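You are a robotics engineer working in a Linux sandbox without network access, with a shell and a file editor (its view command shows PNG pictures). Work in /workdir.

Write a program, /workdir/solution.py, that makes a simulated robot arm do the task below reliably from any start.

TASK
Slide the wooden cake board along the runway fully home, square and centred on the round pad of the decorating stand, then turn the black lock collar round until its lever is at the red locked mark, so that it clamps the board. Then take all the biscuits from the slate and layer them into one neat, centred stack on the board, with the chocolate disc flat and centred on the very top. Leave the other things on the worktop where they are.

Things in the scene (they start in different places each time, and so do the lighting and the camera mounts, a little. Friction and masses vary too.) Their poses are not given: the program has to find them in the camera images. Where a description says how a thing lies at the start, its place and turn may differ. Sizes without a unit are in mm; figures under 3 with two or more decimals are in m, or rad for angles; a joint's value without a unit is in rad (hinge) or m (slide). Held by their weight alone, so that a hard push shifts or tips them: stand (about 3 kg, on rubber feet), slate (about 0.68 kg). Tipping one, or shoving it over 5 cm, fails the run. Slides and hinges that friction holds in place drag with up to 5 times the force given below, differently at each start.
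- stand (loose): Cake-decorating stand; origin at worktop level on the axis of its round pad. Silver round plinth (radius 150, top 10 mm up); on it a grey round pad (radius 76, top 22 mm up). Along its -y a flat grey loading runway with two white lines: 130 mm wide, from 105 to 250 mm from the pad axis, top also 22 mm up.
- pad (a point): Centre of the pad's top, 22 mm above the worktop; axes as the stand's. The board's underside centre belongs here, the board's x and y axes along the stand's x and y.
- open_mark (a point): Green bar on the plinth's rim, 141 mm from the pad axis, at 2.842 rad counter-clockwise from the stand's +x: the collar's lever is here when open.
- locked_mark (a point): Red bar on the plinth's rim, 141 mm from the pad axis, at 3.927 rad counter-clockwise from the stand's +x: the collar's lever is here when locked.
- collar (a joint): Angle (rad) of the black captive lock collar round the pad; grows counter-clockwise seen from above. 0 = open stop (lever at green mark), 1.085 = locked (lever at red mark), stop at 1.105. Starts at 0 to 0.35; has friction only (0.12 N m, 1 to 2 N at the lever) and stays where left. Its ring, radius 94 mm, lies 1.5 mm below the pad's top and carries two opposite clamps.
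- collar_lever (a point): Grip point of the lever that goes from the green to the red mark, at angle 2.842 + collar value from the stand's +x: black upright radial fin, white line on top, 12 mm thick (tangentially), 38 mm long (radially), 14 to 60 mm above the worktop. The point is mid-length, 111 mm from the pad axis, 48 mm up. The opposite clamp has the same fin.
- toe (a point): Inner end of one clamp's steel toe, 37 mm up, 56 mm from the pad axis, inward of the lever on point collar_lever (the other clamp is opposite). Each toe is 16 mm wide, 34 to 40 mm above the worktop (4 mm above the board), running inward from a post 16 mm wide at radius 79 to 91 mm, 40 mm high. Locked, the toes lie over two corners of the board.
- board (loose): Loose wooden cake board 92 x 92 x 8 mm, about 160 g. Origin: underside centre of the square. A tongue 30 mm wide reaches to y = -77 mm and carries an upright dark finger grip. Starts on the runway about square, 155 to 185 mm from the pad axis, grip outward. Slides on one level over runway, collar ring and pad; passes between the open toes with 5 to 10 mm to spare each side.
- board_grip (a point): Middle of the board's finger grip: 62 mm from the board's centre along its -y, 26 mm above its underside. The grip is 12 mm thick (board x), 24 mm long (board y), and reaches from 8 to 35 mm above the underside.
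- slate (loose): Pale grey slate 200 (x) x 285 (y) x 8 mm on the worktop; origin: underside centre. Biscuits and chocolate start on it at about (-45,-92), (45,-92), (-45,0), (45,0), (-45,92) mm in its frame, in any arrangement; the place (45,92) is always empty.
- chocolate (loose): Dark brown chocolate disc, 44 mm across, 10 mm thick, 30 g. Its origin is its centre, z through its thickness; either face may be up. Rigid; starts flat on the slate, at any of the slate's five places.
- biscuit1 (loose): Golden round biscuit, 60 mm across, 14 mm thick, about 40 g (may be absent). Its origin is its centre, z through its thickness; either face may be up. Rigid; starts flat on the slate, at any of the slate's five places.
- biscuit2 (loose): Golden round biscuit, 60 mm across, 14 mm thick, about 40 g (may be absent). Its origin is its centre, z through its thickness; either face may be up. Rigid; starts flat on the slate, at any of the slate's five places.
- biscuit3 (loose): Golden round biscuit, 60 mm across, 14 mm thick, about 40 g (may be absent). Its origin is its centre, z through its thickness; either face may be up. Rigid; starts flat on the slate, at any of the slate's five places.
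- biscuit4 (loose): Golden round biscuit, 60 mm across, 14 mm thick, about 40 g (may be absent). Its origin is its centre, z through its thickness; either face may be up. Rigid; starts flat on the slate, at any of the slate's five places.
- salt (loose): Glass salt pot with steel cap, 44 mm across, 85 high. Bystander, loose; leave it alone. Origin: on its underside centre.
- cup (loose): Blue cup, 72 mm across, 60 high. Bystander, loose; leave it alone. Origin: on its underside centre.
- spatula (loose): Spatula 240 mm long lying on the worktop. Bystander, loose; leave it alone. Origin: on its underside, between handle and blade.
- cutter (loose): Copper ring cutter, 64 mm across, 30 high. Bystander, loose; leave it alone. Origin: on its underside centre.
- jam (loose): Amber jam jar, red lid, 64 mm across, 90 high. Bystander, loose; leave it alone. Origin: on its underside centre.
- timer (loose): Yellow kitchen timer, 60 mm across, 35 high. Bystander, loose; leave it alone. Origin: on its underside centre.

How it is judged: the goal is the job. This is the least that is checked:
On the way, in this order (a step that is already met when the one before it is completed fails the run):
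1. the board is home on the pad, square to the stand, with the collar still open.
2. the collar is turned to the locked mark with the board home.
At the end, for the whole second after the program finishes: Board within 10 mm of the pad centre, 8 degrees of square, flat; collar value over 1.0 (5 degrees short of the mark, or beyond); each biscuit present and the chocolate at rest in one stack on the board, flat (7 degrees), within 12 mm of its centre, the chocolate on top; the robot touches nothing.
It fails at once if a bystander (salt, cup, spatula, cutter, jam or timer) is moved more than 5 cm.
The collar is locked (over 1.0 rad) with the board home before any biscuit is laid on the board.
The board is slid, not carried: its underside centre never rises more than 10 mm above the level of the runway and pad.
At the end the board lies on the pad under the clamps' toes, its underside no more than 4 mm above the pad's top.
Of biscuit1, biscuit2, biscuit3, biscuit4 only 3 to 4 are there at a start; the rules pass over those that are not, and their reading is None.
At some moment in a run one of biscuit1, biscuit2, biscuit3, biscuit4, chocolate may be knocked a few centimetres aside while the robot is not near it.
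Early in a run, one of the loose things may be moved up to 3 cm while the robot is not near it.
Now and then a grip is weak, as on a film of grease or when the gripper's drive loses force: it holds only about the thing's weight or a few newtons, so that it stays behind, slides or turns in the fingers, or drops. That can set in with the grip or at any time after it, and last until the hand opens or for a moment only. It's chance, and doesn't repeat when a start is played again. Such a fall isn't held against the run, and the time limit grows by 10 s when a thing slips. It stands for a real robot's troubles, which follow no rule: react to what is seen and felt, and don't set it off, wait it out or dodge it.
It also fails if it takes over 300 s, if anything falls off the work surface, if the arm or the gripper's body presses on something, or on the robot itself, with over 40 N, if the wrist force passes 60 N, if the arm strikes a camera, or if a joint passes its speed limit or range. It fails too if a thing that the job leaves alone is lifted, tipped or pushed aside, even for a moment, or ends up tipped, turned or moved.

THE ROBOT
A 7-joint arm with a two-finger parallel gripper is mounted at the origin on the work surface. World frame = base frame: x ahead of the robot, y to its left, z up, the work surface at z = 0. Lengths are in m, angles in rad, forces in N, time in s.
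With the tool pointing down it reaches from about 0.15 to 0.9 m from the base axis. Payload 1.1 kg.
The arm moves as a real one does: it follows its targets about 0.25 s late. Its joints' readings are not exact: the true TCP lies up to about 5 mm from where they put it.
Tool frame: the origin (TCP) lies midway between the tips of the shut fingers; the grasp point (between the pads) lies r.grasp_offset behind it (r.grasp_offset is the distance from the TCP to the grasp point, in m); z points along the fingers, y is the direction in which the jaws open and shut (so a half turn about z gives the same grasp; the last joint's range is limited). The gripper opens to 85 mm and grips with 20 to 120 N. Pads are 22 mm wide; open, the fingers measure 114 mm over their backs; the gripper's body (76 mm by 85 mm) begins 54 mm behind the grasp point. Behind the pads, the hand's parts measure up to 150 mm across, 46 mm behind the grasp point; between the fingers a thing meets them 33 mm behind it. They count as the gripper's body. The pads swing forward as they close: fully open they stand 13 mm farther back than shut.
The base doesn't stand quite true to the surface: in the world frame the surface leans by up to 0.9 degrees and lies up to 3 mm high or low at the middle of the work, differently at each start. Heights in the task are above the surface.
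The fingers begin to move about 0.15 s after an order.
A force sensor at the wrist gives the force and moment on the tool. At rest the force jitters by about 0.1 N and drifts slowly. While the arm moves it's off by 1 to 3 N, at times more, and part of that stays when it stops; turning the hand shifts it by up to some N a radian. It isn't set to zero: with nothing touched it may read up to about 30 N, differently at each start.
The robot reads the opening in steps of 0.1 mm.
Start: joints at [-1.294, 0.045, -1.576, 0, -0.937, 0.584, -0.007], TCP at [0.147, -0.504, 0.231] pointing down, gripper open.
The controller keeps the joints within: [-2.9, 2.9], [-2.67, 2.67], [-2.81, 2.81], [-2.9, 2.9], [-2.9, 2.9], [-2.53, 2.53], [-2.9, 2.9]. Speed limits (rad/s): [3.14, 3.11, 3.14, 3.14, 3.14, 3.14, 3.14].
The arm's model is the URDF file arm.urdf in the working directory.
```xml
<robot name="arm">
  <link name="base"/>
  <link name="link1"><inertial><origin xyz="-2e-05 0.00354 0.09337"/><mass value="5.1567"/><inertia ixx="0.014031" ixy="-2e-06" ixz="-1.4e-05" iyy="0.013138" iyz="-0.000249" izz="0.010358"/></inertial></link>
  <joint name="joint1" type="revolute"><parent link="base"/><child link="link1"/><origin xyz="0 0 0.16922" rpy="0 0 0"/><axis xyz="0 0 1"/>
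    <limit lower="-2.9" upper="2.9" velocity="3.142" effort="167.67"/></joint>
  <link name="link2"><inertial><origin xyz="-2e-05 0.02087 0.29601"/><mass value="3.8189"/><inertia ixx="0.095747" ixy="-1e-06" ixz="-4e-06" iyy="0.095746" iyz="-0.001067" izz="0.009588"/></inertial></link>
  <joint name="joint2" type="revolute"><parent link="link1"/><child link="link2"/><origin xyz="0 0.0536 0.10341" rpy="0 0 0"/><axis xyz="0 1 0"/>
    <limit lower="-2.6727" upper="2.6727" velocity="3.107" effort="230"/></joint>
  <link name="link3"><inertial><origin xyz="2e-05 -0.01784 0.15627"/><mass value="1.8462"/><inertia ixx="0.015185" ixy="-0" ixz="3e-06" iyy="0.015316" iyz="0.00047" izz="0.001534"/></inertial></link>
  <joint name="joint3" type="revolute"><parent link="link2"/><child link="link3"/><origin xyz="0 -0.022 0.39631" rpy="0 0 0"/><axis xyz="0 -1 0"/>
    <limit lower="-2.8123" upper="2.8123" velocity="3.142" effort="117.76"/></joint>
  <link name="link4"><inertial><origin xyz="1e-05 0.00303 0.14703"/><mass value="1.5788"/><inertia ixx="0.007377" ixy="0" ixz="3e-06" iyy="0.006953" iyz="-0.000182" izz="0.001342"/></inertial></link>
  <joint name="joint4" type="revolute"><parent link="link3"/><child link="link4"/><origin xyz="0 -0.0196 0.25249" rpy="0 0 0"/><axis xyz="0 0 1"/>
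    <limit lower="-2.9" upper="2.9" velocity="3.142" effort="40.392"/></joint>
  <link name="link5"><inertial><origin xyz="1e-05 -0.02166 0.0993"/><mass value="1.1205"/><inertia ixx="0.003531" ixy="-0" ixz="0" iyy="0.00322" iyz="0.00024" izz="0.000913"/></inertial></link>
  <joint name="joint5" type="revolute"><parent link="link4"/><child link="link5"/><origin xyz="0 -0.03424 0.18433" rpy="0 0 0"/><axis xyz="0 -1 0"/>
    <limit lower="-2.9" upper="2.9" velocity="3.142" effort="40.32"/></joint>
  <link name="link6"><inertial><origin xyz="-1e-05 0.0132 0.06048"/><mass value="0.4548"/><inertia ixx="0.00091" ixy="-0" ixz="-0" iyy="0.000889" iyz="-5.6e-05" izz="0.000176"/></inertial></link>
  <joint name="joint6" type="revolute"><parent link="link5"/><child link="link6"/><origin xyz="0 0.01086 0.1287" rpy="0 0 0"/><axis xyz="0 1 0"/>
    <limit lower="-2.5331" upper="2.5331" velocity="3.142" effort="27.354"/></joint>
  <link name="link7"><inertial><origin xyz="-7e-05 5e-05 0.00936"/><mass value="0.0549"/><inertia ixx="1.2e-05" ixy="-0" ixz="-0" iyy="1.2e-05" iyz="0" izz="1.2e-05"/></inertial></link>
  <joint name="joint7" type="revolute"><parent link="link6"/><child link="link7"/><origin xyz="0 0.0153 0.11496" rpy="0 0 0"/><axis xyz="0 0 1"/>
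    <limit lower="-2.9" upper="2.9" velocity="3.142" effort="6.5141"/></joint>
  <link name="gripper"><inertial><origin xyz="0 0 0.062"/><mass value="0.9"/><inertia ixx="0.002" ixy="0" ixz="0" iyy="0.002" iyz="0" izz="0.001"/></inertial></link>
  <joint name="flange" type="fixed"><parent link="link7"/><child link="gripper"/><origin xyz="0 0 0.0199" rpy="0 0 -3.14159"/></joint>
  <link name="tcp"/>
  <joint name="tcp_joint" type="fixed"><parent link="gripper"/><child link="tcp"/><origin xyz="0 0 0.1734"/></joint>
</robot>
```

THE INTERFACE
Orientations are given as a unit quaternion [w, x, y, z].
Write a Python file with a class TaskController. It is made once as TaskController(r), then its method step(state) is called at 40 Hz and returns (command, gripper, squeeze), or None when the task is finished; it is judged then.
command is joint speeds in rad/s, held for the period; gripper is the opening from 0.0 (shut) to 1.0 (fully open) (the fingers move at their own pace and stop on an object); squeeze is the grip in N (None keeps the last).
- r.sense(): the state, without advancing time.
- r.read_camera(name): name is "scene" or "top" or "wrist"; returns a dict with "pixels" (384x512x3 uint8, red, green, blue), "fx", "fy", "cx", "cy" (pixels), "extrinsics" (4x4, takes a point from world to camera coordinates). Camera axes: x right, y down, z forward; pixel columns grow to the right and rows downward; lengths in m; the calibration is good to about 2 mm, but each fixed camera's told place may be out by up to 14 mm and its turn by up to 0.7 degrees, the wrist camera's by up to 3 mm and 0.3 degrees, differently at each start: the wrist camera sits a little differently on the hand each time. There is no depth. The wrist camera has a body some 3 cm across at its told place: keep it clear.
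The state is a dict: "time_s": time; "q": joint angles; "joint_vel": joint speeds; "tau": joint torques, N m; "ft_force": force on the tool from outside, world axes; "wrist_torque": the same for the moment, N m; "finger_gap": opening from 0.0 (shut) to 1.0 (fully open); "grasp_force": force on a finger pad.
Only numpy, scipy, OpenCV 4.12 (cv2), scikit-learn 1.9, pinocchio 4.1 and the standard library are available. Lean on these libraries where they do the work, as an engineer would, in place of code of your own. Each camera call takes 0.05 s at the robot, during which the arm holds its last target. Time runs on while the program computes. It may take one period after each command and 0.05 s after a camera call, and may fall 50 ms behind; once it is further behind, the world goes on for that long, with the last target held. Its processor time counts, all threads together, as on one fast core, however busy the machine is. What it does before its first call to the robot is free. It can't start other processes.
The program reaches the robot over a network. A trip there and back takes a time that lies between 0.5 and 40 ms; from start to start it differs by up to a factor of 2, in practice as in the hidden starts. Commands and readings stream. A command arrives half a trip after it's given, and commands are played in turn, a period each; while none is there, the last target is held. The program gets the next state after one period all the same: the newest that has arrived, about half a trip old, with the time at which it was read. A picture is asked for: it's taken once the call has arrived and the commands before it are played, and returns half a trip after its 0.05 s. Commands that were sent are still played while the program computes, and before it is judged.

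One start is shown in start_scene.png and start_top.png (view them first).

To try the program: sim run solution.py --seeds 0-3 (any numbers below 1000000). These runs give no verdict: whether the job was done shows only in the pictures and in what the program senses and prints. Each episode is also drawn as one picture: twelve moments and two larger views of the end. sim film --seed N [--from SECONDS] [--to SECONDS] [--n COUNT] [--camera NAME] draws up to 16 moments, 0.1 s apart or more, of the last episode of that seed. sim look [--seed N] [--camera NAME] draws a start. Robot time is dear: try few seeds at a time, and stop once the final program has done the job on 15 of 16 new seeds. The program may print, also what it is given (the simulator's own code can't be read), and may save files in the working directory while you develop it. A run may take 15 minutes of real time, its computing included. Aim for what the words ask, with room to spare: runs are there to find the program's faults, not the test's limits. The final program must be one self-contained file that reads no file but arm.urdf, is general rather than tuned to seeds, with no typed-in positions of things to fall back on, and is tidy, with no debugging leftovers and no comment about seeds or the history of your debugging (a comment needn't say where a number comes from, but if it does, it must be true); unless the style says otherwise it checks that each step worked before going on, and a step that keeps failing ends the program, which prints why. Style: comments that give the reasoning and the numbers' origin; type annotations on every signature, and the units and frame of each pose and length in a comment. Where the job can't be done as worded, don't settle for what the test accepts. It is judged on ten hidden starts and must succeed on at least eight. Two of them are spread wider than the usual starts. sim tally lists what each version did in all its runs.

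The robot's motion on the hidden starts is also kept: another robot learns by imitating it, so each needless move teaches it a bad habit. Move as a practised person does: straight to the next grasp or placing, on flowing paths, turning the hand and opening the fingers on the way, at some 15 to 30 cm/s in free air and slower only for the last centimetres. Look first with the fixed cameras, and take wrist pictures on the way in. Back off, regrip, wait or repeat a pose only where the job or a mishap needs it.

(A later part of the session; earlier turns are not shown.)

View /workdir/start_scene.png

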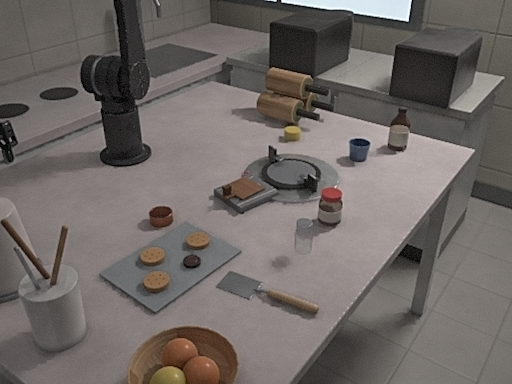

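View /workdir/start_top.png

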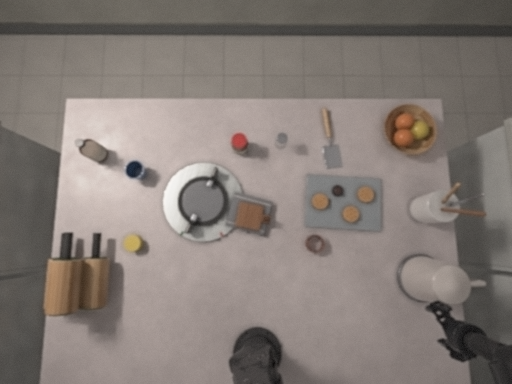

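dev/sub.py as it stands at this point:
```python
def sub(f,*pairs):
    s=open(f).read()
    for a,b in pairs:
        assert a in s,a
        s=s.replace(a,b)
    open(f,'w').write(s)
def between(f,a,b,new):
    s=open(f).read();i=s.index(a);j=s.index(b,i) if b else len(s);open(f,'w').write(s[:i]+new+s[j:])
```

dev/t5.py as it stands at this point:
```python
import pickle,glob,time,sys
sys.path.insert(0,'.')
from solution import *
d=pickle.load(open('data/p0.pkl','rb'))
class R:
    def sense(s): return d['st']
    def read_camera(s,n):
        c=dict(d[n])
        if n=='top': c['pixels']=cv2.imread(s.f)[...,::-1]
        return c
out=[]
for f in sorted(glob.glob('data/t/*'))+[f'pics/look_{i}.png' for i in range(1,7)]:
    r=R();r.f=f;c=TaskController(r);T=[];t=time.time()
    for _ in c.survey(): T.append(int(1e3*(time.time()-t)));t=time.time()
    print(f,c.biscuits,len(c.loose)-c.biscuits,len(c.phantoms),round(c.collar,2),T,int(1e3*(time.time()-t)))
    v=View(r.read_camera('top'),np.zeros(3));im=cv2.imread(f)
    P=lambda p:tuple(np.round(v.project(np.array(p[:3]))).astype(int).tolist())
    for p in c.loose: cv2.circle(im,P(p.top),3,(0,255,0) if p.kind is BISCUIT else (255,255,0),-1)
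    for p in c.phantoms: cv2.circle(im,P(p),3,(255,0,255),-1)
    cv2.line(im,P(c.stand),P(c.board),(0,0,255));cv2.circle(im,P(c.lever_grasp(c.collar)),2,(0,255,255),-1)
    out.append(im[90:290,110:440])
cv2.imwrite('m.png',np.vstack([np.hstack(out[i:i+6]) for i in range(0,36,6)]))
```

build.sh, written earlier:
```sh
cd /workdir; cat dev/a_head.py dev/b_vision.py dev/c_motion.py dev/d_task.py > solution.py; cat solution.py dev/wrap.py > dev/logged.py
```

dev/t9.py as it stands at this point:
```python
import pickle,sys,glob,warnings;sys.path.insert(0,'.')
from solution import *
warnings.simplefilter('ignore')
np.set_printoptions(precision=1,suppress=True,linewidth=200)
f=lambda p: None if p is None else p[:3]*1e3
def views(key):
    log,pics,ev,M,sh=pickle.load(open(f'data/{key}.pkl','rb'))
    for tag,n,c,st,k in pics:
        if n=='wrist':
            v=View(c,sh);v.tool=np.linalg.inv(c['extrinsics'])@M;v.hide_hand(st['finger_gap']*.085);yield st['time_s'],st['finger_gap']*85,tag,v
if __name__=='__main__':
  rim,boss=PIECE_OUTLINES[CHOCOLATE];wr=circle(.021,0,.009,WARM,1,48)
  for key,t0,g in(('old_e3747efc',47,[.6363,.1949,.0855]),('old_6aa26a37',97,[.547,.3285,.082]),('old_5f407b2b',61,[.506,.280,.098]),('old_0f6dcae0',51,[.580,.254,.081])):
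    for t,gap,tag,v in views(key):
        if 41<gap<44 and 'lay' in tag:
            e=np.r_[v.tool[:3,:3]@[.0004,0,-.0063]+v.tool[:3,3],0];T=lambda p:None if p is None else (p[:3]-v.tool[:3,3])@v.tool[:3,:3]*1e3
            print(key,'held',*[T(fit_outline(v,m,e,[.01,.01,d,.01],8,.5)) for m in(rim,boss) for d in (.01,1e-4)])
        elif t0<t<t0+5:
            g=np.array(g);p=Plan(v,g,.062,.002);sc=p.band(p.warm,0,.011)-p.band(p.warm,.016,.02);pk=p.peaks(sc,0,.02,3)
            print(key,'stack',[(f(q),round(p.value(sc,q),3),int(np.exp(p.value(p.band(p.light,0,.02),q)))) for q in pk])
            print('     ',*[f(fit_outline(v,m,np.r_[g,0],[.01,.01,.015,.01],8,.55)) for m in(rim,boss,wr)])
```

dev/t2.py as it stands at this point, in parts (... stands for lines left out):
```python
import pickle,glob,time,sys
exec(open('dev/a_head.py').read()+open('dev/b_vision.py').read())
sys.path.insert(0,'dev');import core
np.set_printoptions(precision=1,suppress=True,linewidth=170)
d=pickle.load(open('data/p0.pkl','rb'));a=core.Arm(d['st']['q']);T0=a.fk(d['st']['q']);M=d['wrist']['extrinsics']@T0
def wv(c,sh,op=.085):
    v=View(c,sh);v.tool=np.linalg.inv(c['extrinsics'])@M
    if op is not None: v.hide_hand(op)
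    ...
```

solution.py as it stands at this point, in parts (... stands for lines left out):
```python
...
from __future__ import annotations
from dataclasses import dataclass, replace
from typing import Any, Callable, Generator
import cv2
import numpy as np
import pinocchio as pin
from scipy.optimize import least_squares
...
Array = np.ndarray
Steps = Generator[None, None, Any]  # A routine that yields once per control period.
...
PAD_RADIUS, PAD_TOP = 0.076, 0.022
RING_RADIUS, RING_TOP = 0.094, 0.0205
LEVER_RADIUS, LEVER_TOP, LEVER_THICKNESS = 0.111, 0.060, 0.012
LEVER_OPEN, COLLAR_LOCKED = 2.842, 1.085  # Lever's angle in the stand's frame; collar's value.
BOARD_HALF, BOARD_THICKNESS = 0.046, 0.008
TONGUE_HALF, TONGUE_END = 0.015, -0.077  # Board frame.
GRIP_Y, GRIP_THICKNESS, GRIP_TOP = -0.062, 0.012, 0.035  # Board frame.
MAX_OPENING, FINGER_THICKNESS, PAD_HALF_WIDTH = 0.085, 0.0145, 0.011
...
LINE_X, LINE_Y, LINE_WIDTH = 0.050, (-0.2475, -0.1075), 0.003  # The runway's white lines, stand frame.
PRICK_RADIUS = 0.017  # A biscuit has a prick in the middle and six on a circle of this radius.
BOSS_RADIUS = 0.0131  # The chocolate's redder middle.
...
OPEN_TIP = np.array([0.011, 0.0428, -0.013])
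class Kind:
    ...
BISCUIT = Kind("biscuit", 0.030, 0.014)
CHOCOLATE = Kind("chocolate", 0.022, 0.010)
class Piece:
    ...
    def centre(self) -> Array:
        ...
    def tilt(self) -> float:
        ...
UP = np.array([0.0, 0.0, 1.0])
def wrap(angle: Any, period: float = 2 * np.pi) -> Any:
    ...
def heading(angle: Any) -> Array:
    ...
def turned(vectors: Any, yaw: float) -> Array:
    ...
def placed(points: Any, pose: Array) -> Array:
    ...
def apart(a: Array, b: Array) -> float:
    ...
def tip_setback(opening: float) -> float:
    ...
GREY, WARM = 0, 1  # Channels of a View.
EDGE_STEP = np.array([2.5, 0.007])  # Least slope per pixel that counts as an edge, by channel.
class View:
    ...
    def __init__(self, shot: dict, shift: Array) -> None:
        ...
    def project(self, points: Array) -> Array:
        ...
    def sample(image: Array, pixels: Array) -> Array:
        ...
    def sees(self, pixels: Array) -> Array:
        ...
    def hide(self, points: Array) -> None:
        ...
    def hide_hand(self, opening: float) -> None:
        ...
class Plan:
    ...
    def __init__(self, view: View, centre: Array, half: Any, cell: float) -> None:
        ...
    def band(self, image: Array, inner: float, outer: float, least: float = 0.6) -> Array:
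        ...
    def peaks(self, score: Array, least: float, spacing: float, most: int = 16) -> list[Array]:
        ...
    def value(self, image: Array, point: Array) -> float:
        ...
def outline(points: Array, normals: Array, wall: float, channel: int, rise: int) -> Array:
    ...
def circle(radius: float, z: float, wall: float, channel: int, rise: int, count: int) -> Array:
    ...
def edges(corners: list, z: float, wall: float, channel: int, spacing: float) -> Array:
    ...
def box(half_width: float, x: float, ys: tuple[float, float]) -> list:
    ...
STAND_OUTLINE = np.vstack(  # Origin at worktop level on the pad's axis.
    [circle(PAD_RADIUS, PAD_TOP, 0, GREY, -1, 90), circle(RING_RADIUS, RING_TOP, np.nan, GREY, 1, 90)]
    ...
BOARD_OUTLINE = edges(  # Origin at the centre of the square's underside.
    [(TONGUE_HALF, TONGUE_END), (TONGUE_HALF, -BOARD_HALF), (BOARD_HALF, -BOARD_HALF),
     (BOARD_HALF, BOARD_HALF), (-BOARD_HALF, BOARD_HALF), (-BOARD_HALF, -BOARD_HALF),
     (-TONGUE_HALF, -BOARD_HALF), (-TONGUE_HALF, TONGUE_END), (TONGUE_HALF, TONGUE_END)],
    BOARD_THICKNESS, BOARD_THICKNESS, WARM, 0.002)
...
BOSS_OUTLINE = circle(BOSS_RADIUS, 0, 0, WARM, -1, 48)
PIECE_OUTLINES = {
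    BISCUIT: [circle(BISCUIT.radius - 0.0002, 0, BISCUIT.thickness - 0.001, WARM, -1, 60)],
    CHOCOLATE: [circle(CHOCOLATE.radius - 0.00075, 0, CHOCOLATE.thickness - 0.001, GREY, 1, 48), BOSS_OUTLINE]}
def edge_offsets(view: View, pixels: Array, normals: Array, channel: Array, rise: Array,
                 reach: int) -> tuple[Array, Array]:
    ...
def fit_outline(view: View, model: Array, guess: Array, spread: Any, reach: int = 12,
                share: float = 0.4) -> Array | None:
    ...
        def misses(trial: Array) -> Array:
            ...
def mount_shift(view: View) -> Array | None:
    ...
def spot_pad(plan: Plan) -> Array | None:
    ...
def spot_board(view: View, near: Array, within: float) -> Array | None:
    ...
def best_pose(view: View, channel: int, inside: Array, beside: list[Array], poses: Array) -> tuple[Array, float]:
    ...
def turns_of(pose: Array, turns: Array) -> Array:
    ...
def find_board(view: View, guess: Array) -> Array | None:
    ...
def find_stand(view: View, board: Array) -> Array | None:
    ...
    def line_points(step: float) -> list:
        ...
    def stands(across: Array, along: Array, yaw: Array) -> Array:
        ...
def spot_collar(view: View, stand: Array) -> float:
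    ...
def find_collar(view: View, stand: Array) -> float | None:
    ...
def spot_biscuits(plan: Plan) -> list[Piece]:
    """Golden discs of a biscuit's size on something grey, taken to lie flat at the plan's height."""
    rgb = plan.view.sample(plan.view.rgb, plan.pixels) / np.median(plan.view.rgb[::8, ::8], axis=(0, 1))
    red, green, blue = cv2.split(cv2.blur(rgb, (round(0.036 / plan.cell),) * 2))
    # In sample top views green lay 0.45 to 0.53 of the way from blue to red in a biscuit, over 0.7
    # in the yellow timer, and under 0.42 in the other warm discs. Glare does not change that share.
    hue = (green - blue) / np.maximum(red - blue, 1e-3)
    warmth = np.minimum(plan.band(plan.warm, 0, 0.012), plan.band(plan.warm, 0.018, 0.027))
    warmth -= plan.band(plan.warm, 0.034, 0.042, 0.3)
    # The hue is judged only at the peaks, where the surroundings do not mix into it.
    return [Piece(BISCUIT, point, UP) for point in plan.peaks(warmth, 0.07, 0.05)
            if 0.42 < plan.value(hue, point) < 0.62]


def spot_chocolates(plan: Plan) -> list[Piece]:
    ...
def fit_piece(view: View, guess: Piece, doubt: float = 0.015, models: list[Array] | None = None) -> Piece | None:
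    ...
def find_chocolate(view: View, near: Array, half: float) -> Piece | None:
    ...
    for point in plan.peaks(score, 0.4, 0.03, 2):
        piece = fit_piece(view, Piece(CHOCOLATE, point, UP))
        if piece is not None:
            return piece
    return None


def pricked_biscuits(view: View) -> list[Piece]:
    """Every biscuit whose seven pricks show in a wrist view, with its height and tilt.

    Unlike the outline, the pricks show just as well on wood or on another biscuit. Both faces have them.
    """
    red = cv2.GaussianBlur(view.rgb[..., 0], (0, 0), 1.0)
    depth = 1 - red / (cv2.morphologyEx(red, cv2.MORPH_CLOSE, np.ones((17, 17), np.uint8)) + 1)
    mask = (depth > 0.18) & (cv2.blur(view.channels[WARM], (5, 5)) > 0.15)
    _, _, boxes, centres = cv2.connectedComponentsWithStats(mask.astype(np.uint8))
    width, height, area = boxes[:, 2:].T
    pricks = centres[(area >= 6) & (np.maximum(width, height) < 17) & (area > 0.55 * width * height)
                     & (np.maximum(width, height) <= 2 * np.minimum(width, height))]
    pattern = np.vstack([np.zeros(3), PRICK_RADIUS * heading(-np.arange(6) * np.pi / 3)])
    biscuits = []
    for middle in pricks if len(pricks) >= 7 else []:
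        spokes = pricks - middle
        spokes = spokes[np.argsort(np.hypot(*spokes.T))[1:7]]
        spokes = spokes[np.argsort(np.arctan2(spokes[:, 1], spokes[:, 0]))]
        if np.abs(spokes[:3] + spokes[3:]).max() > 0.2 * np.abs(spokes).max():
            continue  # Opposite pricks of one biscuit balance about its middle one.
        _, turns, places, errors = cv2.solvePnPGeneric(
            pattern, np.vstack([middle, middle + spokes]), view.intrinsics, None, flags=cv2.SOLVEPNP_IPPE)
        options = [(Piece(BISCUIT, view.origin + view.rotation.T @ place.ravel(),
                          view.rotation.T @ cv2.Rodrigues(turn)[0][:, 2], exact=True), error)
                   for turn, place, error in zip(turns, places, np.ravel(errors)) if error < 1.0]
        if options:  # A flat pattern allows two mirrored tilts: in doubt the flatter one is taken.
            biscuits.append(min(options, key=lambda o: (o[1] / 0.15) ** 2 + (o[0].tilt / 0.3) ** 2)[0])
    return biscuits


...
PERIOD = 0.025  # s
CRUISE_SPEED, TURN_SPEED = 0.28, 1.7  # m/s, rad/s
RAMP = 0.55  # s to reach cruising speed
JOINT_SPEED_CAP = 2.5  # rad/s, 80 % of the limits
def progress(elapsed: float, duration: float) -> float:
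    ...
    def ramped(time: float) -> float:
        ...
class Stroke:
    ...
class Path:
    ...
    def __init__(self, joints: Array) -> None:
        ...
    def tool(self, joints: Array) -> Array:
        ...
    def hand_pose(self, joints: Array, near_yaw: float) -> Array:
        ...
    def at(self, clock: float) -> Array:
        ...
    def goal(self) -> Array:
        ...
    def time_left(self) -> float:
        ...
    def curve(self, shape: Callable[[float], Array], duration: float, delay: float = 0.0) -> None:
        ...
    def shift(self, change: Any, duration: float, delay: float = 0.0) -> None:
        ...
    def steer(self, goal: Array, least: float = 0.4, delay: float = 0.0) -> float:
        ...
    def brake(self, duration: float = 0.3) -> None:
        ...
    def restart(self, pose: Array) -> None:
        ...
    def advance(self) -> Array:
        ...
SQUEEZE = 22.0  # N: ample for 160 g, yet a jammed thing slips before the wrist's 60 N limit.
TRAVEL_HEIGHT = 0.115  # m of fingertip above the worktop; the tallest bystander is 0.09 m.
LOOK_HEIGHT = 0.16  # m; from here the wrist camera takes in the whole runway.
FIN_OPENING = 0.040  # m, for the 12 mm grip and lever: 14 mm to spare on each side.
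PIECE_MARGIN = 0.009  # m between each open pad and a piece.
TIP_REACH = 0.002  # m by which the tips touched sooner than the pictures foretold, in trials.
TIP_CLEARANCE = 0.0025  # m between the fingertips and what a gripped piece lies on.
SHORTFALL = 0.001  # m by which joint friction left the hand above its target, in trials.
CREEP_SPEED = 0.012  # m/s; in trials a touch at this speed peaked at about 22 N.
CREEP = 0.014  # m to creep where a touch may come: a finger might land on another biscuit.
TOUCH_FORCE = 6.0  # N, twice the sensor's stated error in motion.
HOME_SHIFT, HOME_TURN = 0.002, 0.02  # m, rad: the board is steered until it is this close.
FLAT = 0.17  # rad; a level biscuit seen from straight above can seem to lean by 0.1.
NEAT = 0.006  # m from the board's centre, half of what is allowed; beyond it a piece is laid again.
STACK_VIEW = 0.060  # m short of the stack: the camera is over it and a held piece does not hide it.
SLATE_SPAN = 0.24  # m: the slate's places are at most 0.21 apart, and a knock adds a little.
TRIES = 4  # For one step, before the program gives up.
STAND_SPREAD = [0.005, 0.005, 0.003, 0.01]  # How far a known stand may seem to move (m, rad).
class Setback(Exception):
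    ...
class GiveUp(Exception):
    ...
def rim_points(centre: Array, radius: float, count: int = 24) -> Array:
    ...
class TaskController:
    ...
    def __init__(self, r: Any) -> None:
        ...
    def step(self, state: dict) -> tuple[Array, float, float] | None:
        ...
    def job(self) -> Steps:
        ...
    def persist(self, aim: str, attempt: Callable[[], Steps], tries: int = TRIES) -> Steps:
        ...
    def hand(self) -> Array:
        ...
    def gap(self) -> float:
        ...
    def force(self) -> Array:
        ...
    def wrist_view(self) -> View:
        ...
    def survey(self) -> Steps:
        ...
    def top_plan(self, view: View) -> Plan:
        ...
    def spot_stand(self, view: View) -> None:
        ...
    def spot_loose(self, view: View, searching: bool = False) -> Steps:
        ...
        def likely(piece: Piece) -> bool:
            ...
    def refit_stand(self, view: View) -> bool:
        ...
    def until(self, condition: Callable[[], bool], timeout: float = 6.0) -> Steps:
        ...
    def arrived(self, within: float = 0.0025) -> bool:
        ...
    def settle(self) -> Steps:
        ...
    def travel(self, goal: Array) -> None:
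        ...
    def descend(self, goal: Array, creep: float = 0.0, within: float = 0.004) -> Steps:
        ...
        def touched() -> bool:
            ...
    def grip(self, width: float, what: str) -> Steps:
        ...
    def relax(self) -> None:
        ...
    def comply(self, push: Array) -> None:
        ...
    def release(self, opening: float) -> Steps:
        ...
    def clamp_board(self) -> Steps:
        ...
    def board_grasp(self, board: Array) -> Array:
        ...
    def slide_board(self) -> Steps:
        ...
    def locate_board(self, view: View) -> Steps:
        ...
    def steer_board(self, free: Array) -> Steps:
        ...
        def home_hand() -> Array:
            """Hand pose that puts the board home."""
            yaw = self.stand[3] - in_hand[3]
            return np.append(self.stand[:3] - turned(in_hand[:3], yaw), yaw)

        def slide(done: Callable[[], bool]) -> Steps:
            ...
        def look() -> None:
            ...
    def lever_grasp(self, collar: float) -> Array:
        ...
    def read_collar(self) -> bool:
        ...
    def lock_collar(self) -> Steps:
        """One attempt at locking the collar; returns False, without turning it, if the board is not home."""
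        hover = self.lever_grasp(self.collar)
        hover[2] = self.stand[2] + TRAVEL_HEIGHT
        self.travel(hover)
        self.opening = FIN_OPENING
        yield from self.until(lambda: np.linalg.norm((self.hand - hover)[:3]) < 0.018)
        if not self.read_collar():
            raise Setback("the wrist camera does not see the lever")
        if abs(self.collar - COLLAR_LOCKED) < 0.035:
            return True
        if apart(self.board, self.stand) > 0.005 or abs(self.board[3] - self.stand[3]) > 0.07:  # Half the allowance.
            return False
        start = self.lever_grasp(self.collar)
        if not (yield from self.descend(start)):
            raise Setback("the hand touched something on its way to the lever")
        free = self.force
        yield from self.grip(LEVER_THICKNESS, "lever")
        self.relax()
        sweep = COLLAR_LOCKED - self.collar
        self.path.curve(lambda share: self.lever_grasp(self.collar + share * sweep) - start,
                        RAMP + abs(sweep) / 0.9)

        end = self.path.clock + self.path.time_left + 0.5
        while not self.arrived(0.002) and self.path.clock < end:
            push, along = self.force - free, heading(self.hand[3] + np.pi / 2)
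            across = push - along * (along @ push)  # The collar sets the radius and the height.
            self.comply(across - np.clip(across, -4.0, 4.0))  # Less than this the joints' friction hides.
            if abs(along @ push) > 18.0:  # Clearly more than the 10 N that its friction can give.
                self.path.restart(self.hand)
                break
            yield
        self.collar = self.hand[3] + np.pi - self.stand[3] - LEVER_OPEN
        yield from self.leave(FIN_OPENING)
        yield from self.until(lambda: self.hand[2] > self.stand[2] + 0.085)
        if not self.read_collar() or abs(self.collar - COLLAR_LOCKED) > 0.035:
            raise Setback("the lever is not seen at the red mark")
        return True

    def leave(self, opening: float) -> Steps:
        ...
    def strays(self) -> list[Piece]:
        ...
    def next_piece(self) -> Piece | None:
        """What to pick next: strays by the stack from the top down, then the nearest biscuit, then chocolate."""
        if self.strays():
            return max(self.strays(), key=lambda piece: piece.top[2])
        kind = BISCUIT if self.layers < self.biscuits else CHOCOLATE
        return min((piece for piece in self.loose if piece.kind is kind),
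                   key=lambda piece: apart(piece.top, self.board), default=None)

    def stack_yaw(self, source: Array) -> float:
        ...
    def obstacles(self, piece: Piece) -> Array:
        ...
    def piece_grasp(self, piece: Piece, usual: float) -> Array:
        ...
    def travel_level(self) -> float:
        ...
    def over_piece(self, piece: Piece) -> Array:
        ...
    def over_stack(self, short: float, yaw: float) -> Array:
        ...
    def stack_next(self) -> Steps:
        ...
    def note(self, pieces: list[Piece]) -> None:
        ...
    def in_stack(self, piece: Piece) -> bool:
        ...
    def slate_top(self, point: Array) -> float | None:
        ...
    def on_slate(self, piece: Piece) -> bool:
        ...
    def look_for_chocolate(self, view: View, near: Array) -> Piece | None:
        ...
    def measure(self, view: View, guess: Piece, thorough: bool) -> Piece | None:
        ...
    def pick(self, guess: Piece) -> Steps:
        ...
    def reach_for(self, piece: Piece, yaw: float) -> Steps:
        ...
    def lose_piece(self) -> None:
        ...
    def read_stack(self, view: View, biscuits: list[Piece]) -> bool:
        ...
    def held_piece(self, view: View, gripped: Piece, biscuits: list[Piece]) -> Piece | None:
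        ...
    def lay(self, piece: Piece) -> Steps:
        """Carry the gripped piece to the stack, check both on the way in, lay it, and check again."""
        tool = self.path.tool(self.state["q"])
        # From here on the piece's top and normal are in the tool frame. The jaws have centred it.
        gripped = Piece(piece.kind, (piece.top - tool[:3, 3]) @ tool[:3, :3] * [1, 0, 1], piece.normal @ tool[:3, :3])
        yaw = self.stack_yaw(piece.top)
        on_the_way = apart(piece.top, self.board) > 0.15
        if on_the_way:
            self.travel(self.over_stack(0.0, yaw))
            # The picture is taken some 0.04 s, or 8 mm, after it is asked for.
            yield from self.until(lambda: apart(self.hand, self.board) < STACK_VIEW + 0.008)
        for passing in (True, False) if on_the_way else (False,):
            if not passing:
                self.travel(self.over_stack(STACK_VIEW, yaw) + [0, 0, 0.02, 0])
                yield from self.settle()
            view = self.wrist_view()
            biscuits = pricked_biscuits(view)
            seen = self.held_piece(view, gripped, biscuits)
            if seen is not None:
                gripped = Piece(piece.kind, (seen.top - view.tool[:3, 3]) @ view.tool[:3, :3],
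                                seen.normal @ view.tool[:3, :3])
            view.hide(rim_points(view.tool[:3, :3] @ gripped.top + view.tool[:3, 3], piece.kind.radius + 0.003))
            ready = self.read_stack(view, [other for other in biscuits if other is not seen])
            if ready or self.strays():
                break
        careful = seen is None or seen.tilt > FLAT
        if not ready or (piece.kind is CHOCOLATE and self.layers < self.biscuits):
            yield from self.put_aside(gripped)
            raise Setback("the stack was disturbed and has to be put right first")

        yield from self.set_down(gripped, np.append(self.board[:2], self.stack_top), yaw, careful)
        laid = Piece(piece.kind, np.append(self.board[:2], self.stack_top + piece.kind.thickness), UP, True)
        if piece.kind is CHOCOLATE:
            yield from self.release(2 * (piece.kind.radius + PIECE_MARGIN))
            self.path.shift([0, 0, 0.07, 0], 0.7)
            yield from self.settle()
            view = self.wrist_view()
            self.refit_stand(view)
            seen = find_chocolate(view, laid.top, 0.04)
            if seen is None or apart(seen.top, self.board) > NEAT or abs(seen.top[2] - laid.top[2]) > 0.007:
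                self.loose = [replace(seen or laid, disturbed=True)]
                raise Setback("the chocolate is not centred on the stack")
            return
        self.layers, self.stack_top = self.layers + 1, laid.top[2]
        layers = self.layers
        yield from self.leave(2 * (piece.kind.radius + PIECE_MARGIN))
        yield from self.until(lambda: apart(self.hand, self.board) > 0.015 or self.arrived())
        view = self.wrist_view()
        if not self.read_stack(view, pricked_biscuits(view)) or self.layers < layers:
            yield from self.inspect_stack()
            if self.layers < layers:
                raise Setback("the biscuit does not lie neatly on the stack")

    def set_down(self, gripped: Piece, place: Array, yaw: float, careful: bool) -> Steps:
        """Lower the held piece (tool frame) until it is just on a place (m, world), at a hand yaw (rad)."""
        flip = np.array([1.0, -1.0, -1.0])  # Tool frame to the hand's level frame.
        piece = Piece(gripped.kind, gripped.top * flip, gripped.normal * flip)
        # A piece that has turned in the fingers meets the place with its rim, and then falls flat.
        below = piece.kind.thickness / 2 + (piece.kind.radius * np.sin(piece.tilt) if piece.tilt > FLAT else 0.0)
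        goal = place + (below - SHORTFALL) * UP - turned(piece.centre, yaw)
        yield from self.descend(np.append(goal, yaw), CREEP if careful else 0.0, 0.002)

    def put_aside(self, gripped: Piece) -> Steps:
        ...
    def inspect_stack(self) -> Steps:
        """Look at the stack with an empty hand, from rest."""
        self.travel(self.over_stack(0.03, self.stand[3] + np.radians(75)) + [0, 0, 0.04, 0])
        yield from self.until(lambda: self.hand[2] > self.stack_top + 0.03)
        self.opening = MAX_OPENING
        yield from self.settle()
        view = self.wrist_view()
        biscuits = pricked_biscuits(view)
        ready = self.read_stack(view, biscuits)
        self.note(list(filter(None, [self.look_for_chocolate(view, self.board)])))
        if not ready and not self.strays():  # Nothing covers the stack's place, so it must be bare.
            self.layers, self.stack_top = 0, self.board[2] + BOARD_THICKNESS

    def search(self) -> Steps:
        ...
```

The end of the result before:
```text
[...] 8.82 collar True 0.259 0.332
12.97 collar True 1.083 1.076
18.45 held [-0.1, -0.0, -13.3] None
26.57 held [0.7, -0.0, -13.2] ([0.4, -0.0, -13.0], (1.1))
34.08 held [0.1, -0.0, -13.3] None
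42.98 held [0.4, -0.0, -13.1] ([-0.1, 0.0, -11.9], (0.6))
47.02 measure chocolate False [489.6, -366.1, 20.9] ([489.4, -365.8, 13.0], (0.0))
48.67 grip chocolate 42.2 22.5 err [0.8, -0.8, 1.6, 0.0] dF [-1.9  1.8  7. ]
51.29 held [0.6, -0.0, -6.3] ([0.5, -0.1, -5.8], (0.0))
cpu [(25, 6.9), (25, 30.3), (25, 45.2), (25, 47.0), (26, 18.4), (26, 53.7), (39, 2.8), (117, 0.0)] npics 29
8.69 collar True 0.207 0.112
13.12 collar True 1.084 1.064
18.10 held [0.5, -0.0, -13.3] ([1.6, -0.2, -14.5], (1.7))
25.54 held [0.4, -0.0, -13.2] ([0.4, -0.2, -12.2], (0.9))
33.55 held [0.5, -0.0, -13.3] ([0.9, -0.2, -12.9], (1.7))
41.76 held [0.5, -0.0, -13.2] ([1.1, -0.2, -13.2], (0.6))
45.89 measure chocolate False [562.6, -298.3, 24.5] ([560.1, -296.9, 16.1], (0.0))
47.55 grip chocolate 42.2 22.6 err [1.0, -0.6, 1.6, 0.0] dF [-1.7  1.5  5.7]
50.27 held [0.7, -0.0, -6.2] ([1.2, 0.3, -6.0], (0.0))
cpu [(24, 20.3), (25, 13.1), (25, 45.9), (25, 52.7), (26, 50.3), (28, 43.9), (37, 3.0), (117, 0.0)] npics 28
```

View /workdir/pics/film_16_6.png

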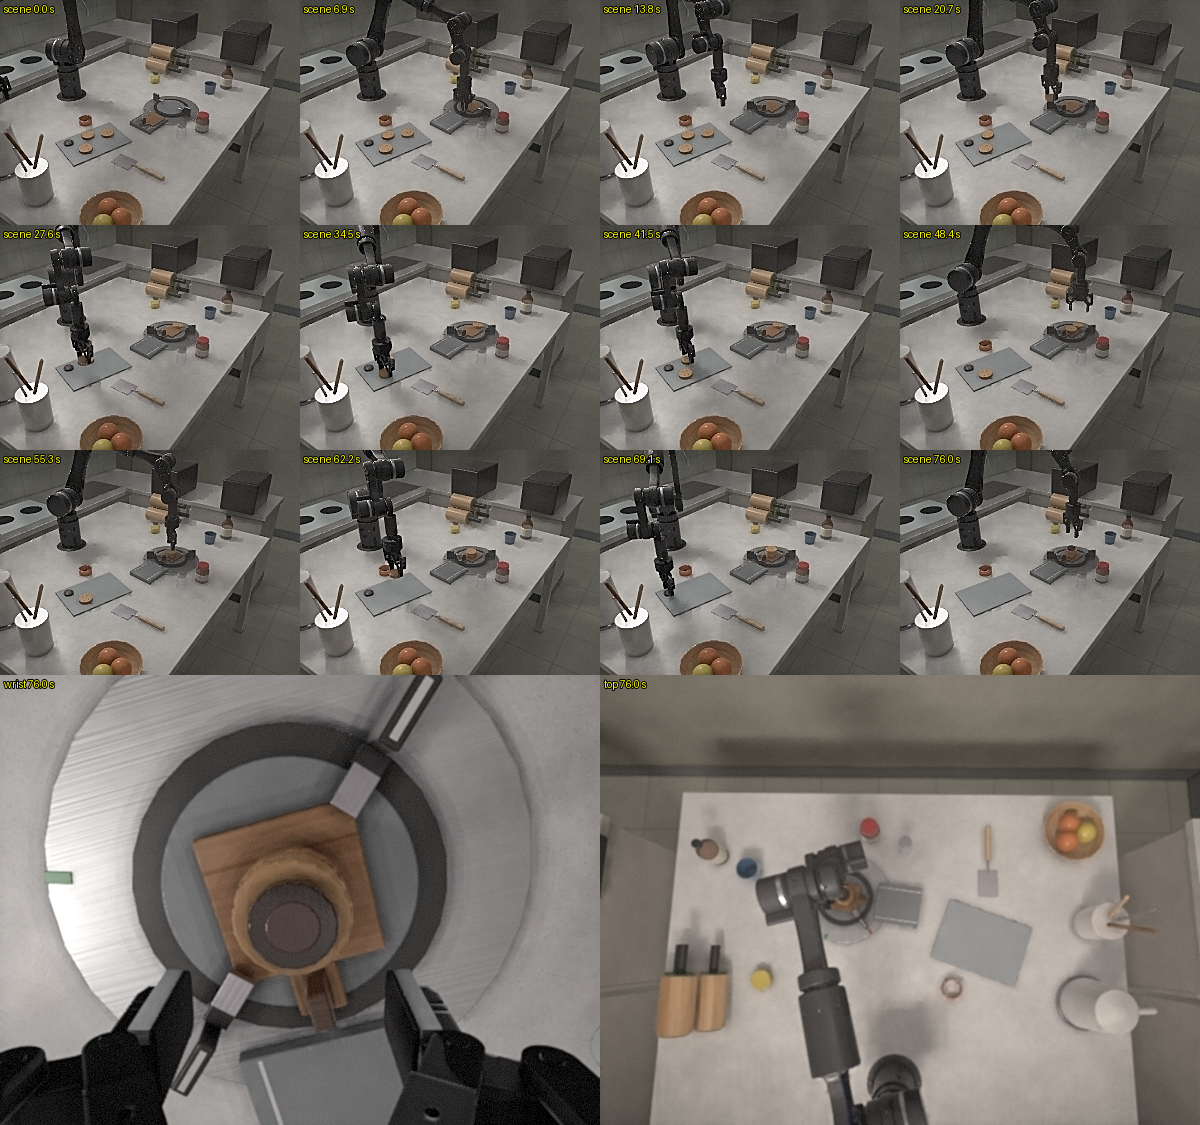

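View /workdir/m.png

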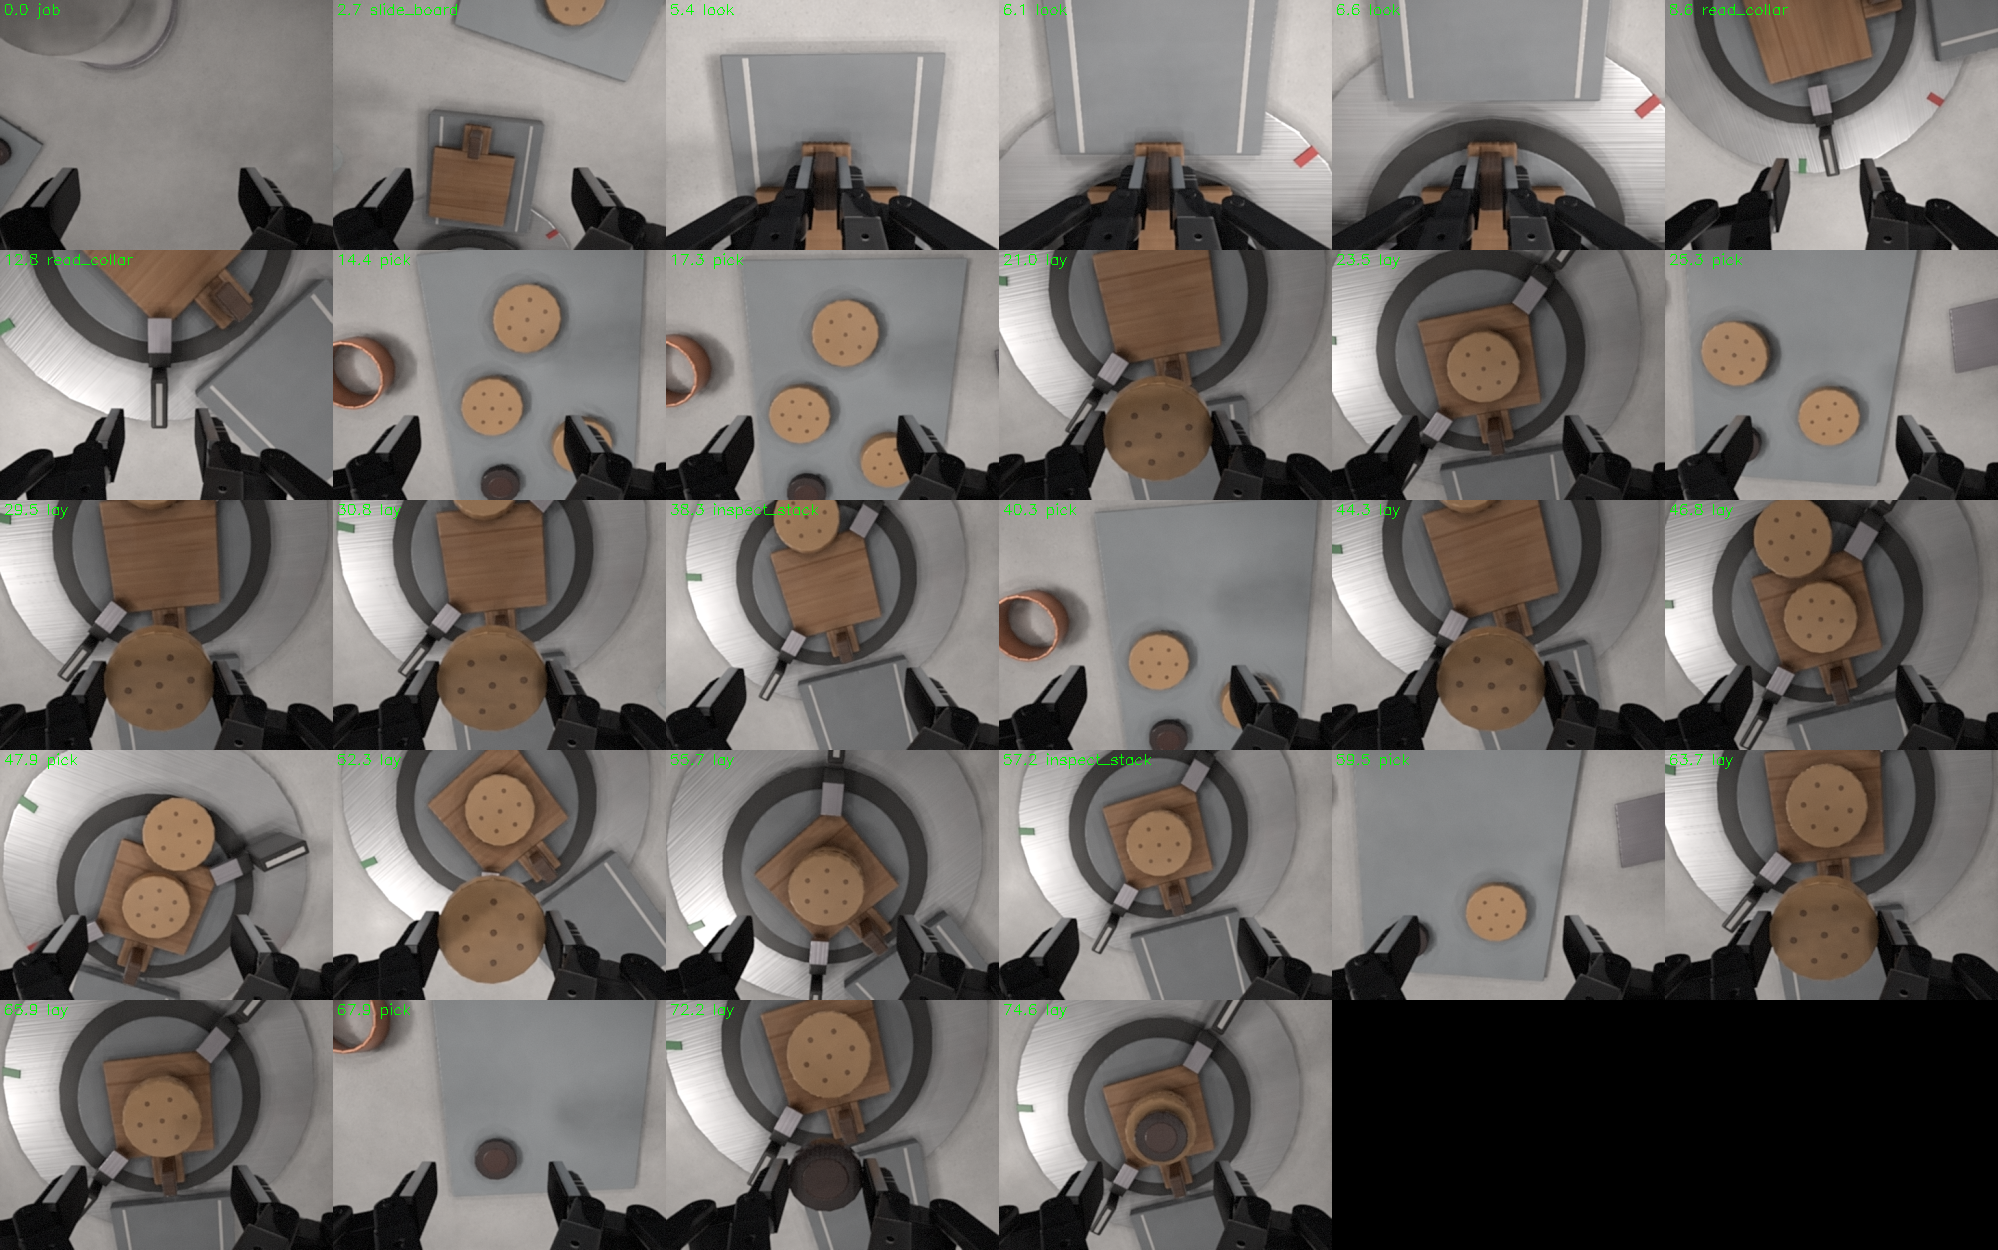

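```bash
cd /workdir; cat > dev/t12.py <<'E'
exec(open('dev/t9.py').read().split("if __name__")[0])
for fn in sorted(glob.glob('data/run_*')+glob.glob('data/old_*')):
    log,pics,ev,M,sh=pickle.load(open(fn,'rb'));H=[]
    for tag,n,c,st,k in pics:
        if n!='top':continue
        v=View(c,np.zeros(3));plan=Plan(v,np.array([.45,0,.022]),(.42,.66),.004)
        raw=v.sample(v.rgb,plan.pixels);o=[]
        w=np.minimum(plan.band(plan.warm, 0, 0.012), plan.band(plan.warm, 0.018, 0.027))-plan.band(plan.warm, 0.034, 0.042, 0.3)
        hs=[]
        for wb in (np.median(v.rgb[::8,::8],axis=(0,1)),np.median(raw[::4,::4],axis=(0,1))):
            r,g,b=cv2.split(cv2.blur(raw/wb,(9,9)));hs.append((g-b)/np.maximum(r-b,1e-3))
        for p in plan.peaks(w,.07,.05):
            if -.55<p[1]<-.1 and .3<p[0]<.68: H.append([plan.value(w,p)]+[plan.value(h,p) for h in hs])
    H=np.array(H)*100;print(fn,H.min(0),H.max(0))
out=[]
for t,gap,tag,v in views('run_52cd74a5'):
    if 58<gap<60:
        red = cv2.GaussianBlur(v.rgb[..., 0], (0, 0), 1.0)
        depth = 1 - red / (cv2.morphologyEx(red, cv2.MORPH_CLOSE, np.ones((17, 17), np.uint8)) + 1)
        m=(depth > 0.18) & (cv2.blur(v.channels[WARM], (5, 5)) > 0.15)
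        out.append(cv2.resize(np.vstack([v.rgb[170:380,140:350,::-1],np.dstack([depth*500,depth*500,m*255.])[170:380,140:350]]).clip(0,255).astype(np.uint8),None,fx=2,fy=2))
cv2.imwrite('m.png',np.hstack(out))
E
python3 dev/t12.py
```

View /workdir/m.png

```text
data/old_0f6dcae0.pkl [15.9 47.5 48. ] [16.4 49.7 48.8]
data/old_5f407b2b.pkl [15.9 46.3 49.3] [16.3 48.7 50.3]
data/old_6aa26a37.pkl [14.6 46.1 48.2] [15.7 48.1 49.1]
data/old_e3747efc.pkl [15.6 51.  47.2] [16.4 51.4 48.7]
data/run_1aeb46da.pkl [15.8 47.3 47.4] [16.5 48.9 48.3]
data/run_52cd74a5.pkl [16.1 47.4 47.9] [16.6 49.4 49.6]
data/run_9f64cbe2.pkl [13.1 41.6 47.9] [13.9 45.6 48.8]
data/run_c1958d00.pkl [15.5 44.8 53.3] [16.2 46.4 53.8]
```

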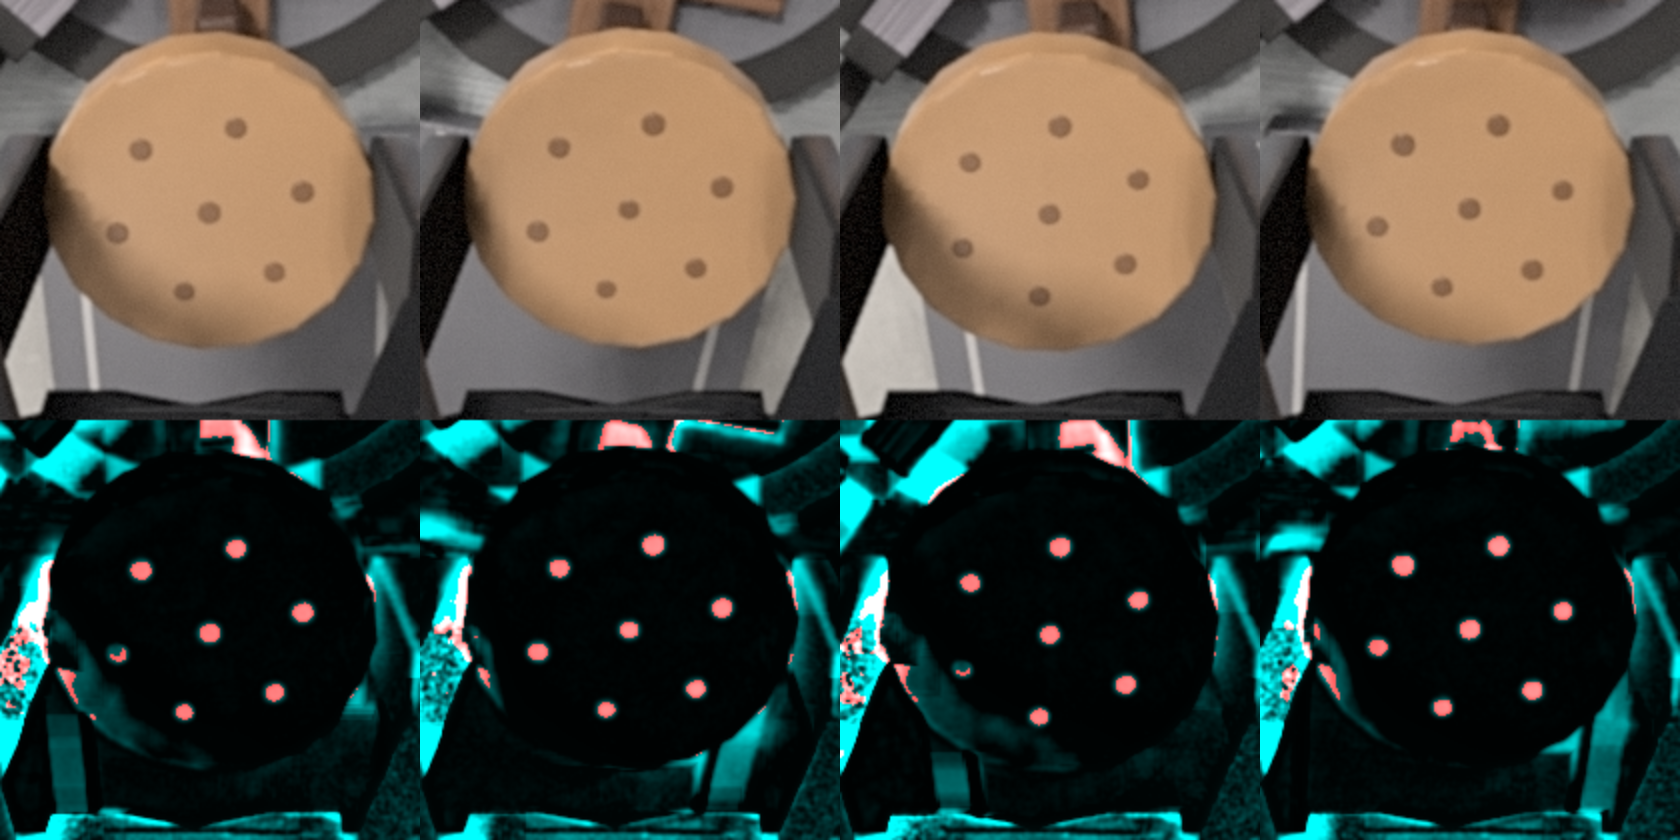

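```bash
cd /workdir; python3 - <<'E'
import sys;sys.path.insert(0,'dev')
from sub import *
V='dev/b_vision.py';T='dev/d_task.py'
sub(V,("""    rgb = plan.view.sample(plan.view.rgb, plan.pixels) / np.median(plan.view.rgb[::8, ::8], axis=(0, 1))
""","""    rgb = plan.view.sample(plan.view.rgb, plan.pixels)
    rgb /= np.median(rgb[plan.seen > 0][::16], axis=0)  # Most of the plan is grey worktop.
"""),("0.45 to 0.53","0.45 to 0.54"),("0.42 < plan.value(hue, point) < 0.62","0.42 < plan.value(hue, point) < 0.63"))
between(V,'def pricked_biscuits',None,'''def prick_ring(pricks: Array, middle: Array) -> Array | None:
    """The six pricks (px) round a middle one in clockwise order, of which one may be NaN, or None."""
    spokes = pricks - middle
    spokes = spokes[np.argsort(np.hypot(*spokes.T))[1:8]]
    for a in spokes[:3]:
        for b in spokes[(spokes @ a > 0) & (spokes @ [-a[1], a[0]] > 0.5 * a @ a)]:
            # From any direction, two neighbouring spokes of a regular hexagon give the other four.
            misses = np.linalg.norm(np.array([a, b, b - a, -a, -b, a - b])[:, None] - spokes, axis=2)
            there = misses.min(1) < 0.17 * np.hypot(*a)
            if there.sum() >= 5:
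                return np.where(there[:, None], middle + spokes[misses.argmin(1)], np.nan)
    return None


def pricked_biscuits(view: View) -> list[Piece]:
    """Every biscuit that shows six or seven of its pricks in a wrist view, with its height and tilt.

    Unlike the outline, the pricks show just as well on wood or on another biscuit. Both faces have them.
    """
    red = cv2.GaussianBlur(view.rgb[..., 0], (0, 0), 1.0)
    # Pricks are up to 13 px across and a quarter darker than the face. A median keeps shadows' edges.
    depth = 1 - red / (cv2.medianBlur(red.astype(np.uint8), 25) + 0.5)
    mask = (depth > 0.13) & (cv2.blur(view.channels[WARM], (5, 5)) > 0.13)
    _, _, boxes, centres = cv2.connectedComponentsWithStats(mask.astype(np.uint8))
    width, height, area = boxes[:, 2:].T
    pricks = centres[(area >= 8) & (np.maximum(width, height) < 17) & (area > 0.55 * width * height)
                     & (np.maximum(width, height) <= 2 * np.minimum(width, height))]
    pattern = np.vstack([np.zeros(3), PRICK_RADIUS * heading(-np.arange(6) * np.pi / 3)])
    biscuits = []
    for middle in pricks if len(pricks) >= 6 else []:
        ring = prick_ring(pricks, middle)
        if ring is None:
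            continue
        pixels = np.vstack([middle, ring])
        there = np.isfinite(pixels[:, 0])
        _, turns, places, errors = cv2.solvePnPGeneric(pattern[there], pixels[there], view.intrinsics, None,
                                                       flags=cv2.SOLVEPNP_IPPE)
        options = [(Piece(BISCUIT, view.origin + view.rotation.T @ place.ravel(),
                          view.rotation.T @ cv2.Rodrigues(turn)[0][:, 2], exact=True), error)
                   for turn, place, error in zip(turns, places, np.ravel(errors)) if error < 0.7]
        if options:  # A flat pattern allows two mirrored tilts: in doubt the flatter one is taken.
            biscuits.append(min(options, key=lambda o: (o[1] / 0.15) ** 2 + (o[0].tilt / 0.3) ** 2)[0])
    return biscuits


''')
sub(T,("self.over_stack(0.03, self.stand[3] + np.radians(75)) + [0, 0, 0.04, 0]","self.over_stack(-0.01, self.stand[3] + np.radians(75)) + [0, 0, 0.06, 0]"),
('"""Look at the stack with an empty hand, from rest."""','"""Look at the stack with an empty hand, from rest and high enough to see 10 cm all round it."""'),
("self.over_stack(STACK_VIEW, yaw) + [0, 0, 0.02, 0]","self.over_stack(STACK_VIEW, yaw) + [0, 0, 0.03, 0]"),
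("key=lambda piece: apart(piece.top, self.board), default=None)","key=lambda piece: (not piece.disturbed, apart(piece.top, self.board)), default=None)"),
('"""What to pick next: strays by the stack from the top down, then the nearest biscuit, then chocolate."""','"""What to pick next: strays from the top down, a dropped biscuit, the nearest one, the chocolate."""'),
("return np.append(self.stand[:3] - turned(in_hand[:3], yaw), yaw)","return np.append(placed([0, SLIDE_SHORTFALL, 0], self.stand) - turned(in_hand[:3], yaw), yaw)"),
("sweep = COLLAR_LOCKED - self.collar","sweep = COLLAR_LOCKED + COLLAR_SHORTFALL - self.collar"),
("SHORTFALL = 0.001  # m by which joint friction left the hand above its target, in trials.\n",
"# By how much friction kept things short of their targets in trials: the lowered hand and the sliding\n# board (m), and the collar (rad), whose stop lies 0.02 rad past the mark.\nDESCENT_SHORTFALL, SLIDE_SHORTFALL, COLLAR_SHORTFALL = 0.001, 0.0015, 0.007\n"),
("below - SHORTFALL","below - DESCENT_SHORTFALL"))
E
cp solution.py dev/prev.py; sh dev/build.sh; cat > dev/t13.py <<'E'
exec(open('dev/t9.py').read().split("if __name__")[0])
sys.path.insert(0,'dev');import prev,time,os
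D=[];n=0;T=[]
for fn in sorted(glob.glob('data/run_*')+glob.glob('data/old*')):
    for t,gap,tag,v in views(os.path.basename(fn)[:-4]):
        t0=time.time();a=pricked_biscuits(v);T.append(time.time()-t0);b=prev.pricked_biscuits(v)
        for p in b:
            q=[q for q in a if apart(p.top,q.top)<.01]
            if len(q)!=1: print('lost/dup',fn,t,f(p.top),len(q))
            else: D.append([*(q[0].top-p.top)*1e3,np.degrees(q[0].tilt),np.degrees(p.tilt)])
        for q in a:
            if all(apart(p.top,q.top)>.01 for p in b): print('new',fn[5:],round(t,1),f(q.top),round(np.degrees(q.tilt),1))
D=np.array(D);print(len(D),D.mean(0),D.std(0),np.percentile(np.abs(D),99,axis=0),max(T),np.mean(T))
E
python3 dev/t13.py;  python3 dev/t5.py | awk '{printf "%s%s ", $2,$3}'
```

```text
new old_6aa26a37.pkl 14.9 [ 391.1 -182.8   23.8] 0.6
new run_52cd74a5.pkl 14.1 [ 551.2 -176.4   19.8] 1.7
new run_52cd74a5.pkl 18.4 [602.2  79.8 129.3] 0.7
new run_52cd74a5.pkl 34.1 [596.5  83.9 130.4] 1.1
new run_9f64cbe2.pkl 38.3 [590.9 231.7  42.8] 11.5
172 [-0.  -0.  -0.1  1.5  1.6] [0.1 0.2 0.6 1.7 1.8] [ 0.5  1.1  1.7 10.8 11.1] 0.011114358901977539 0.007282166010320442
31 41 31 31 31 31 41 31 31 41 31 41 41 31 41 31 41 41 41 41 41 41 31 41 41 31 41 41 31 41 31 31 41 31 41 41
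```

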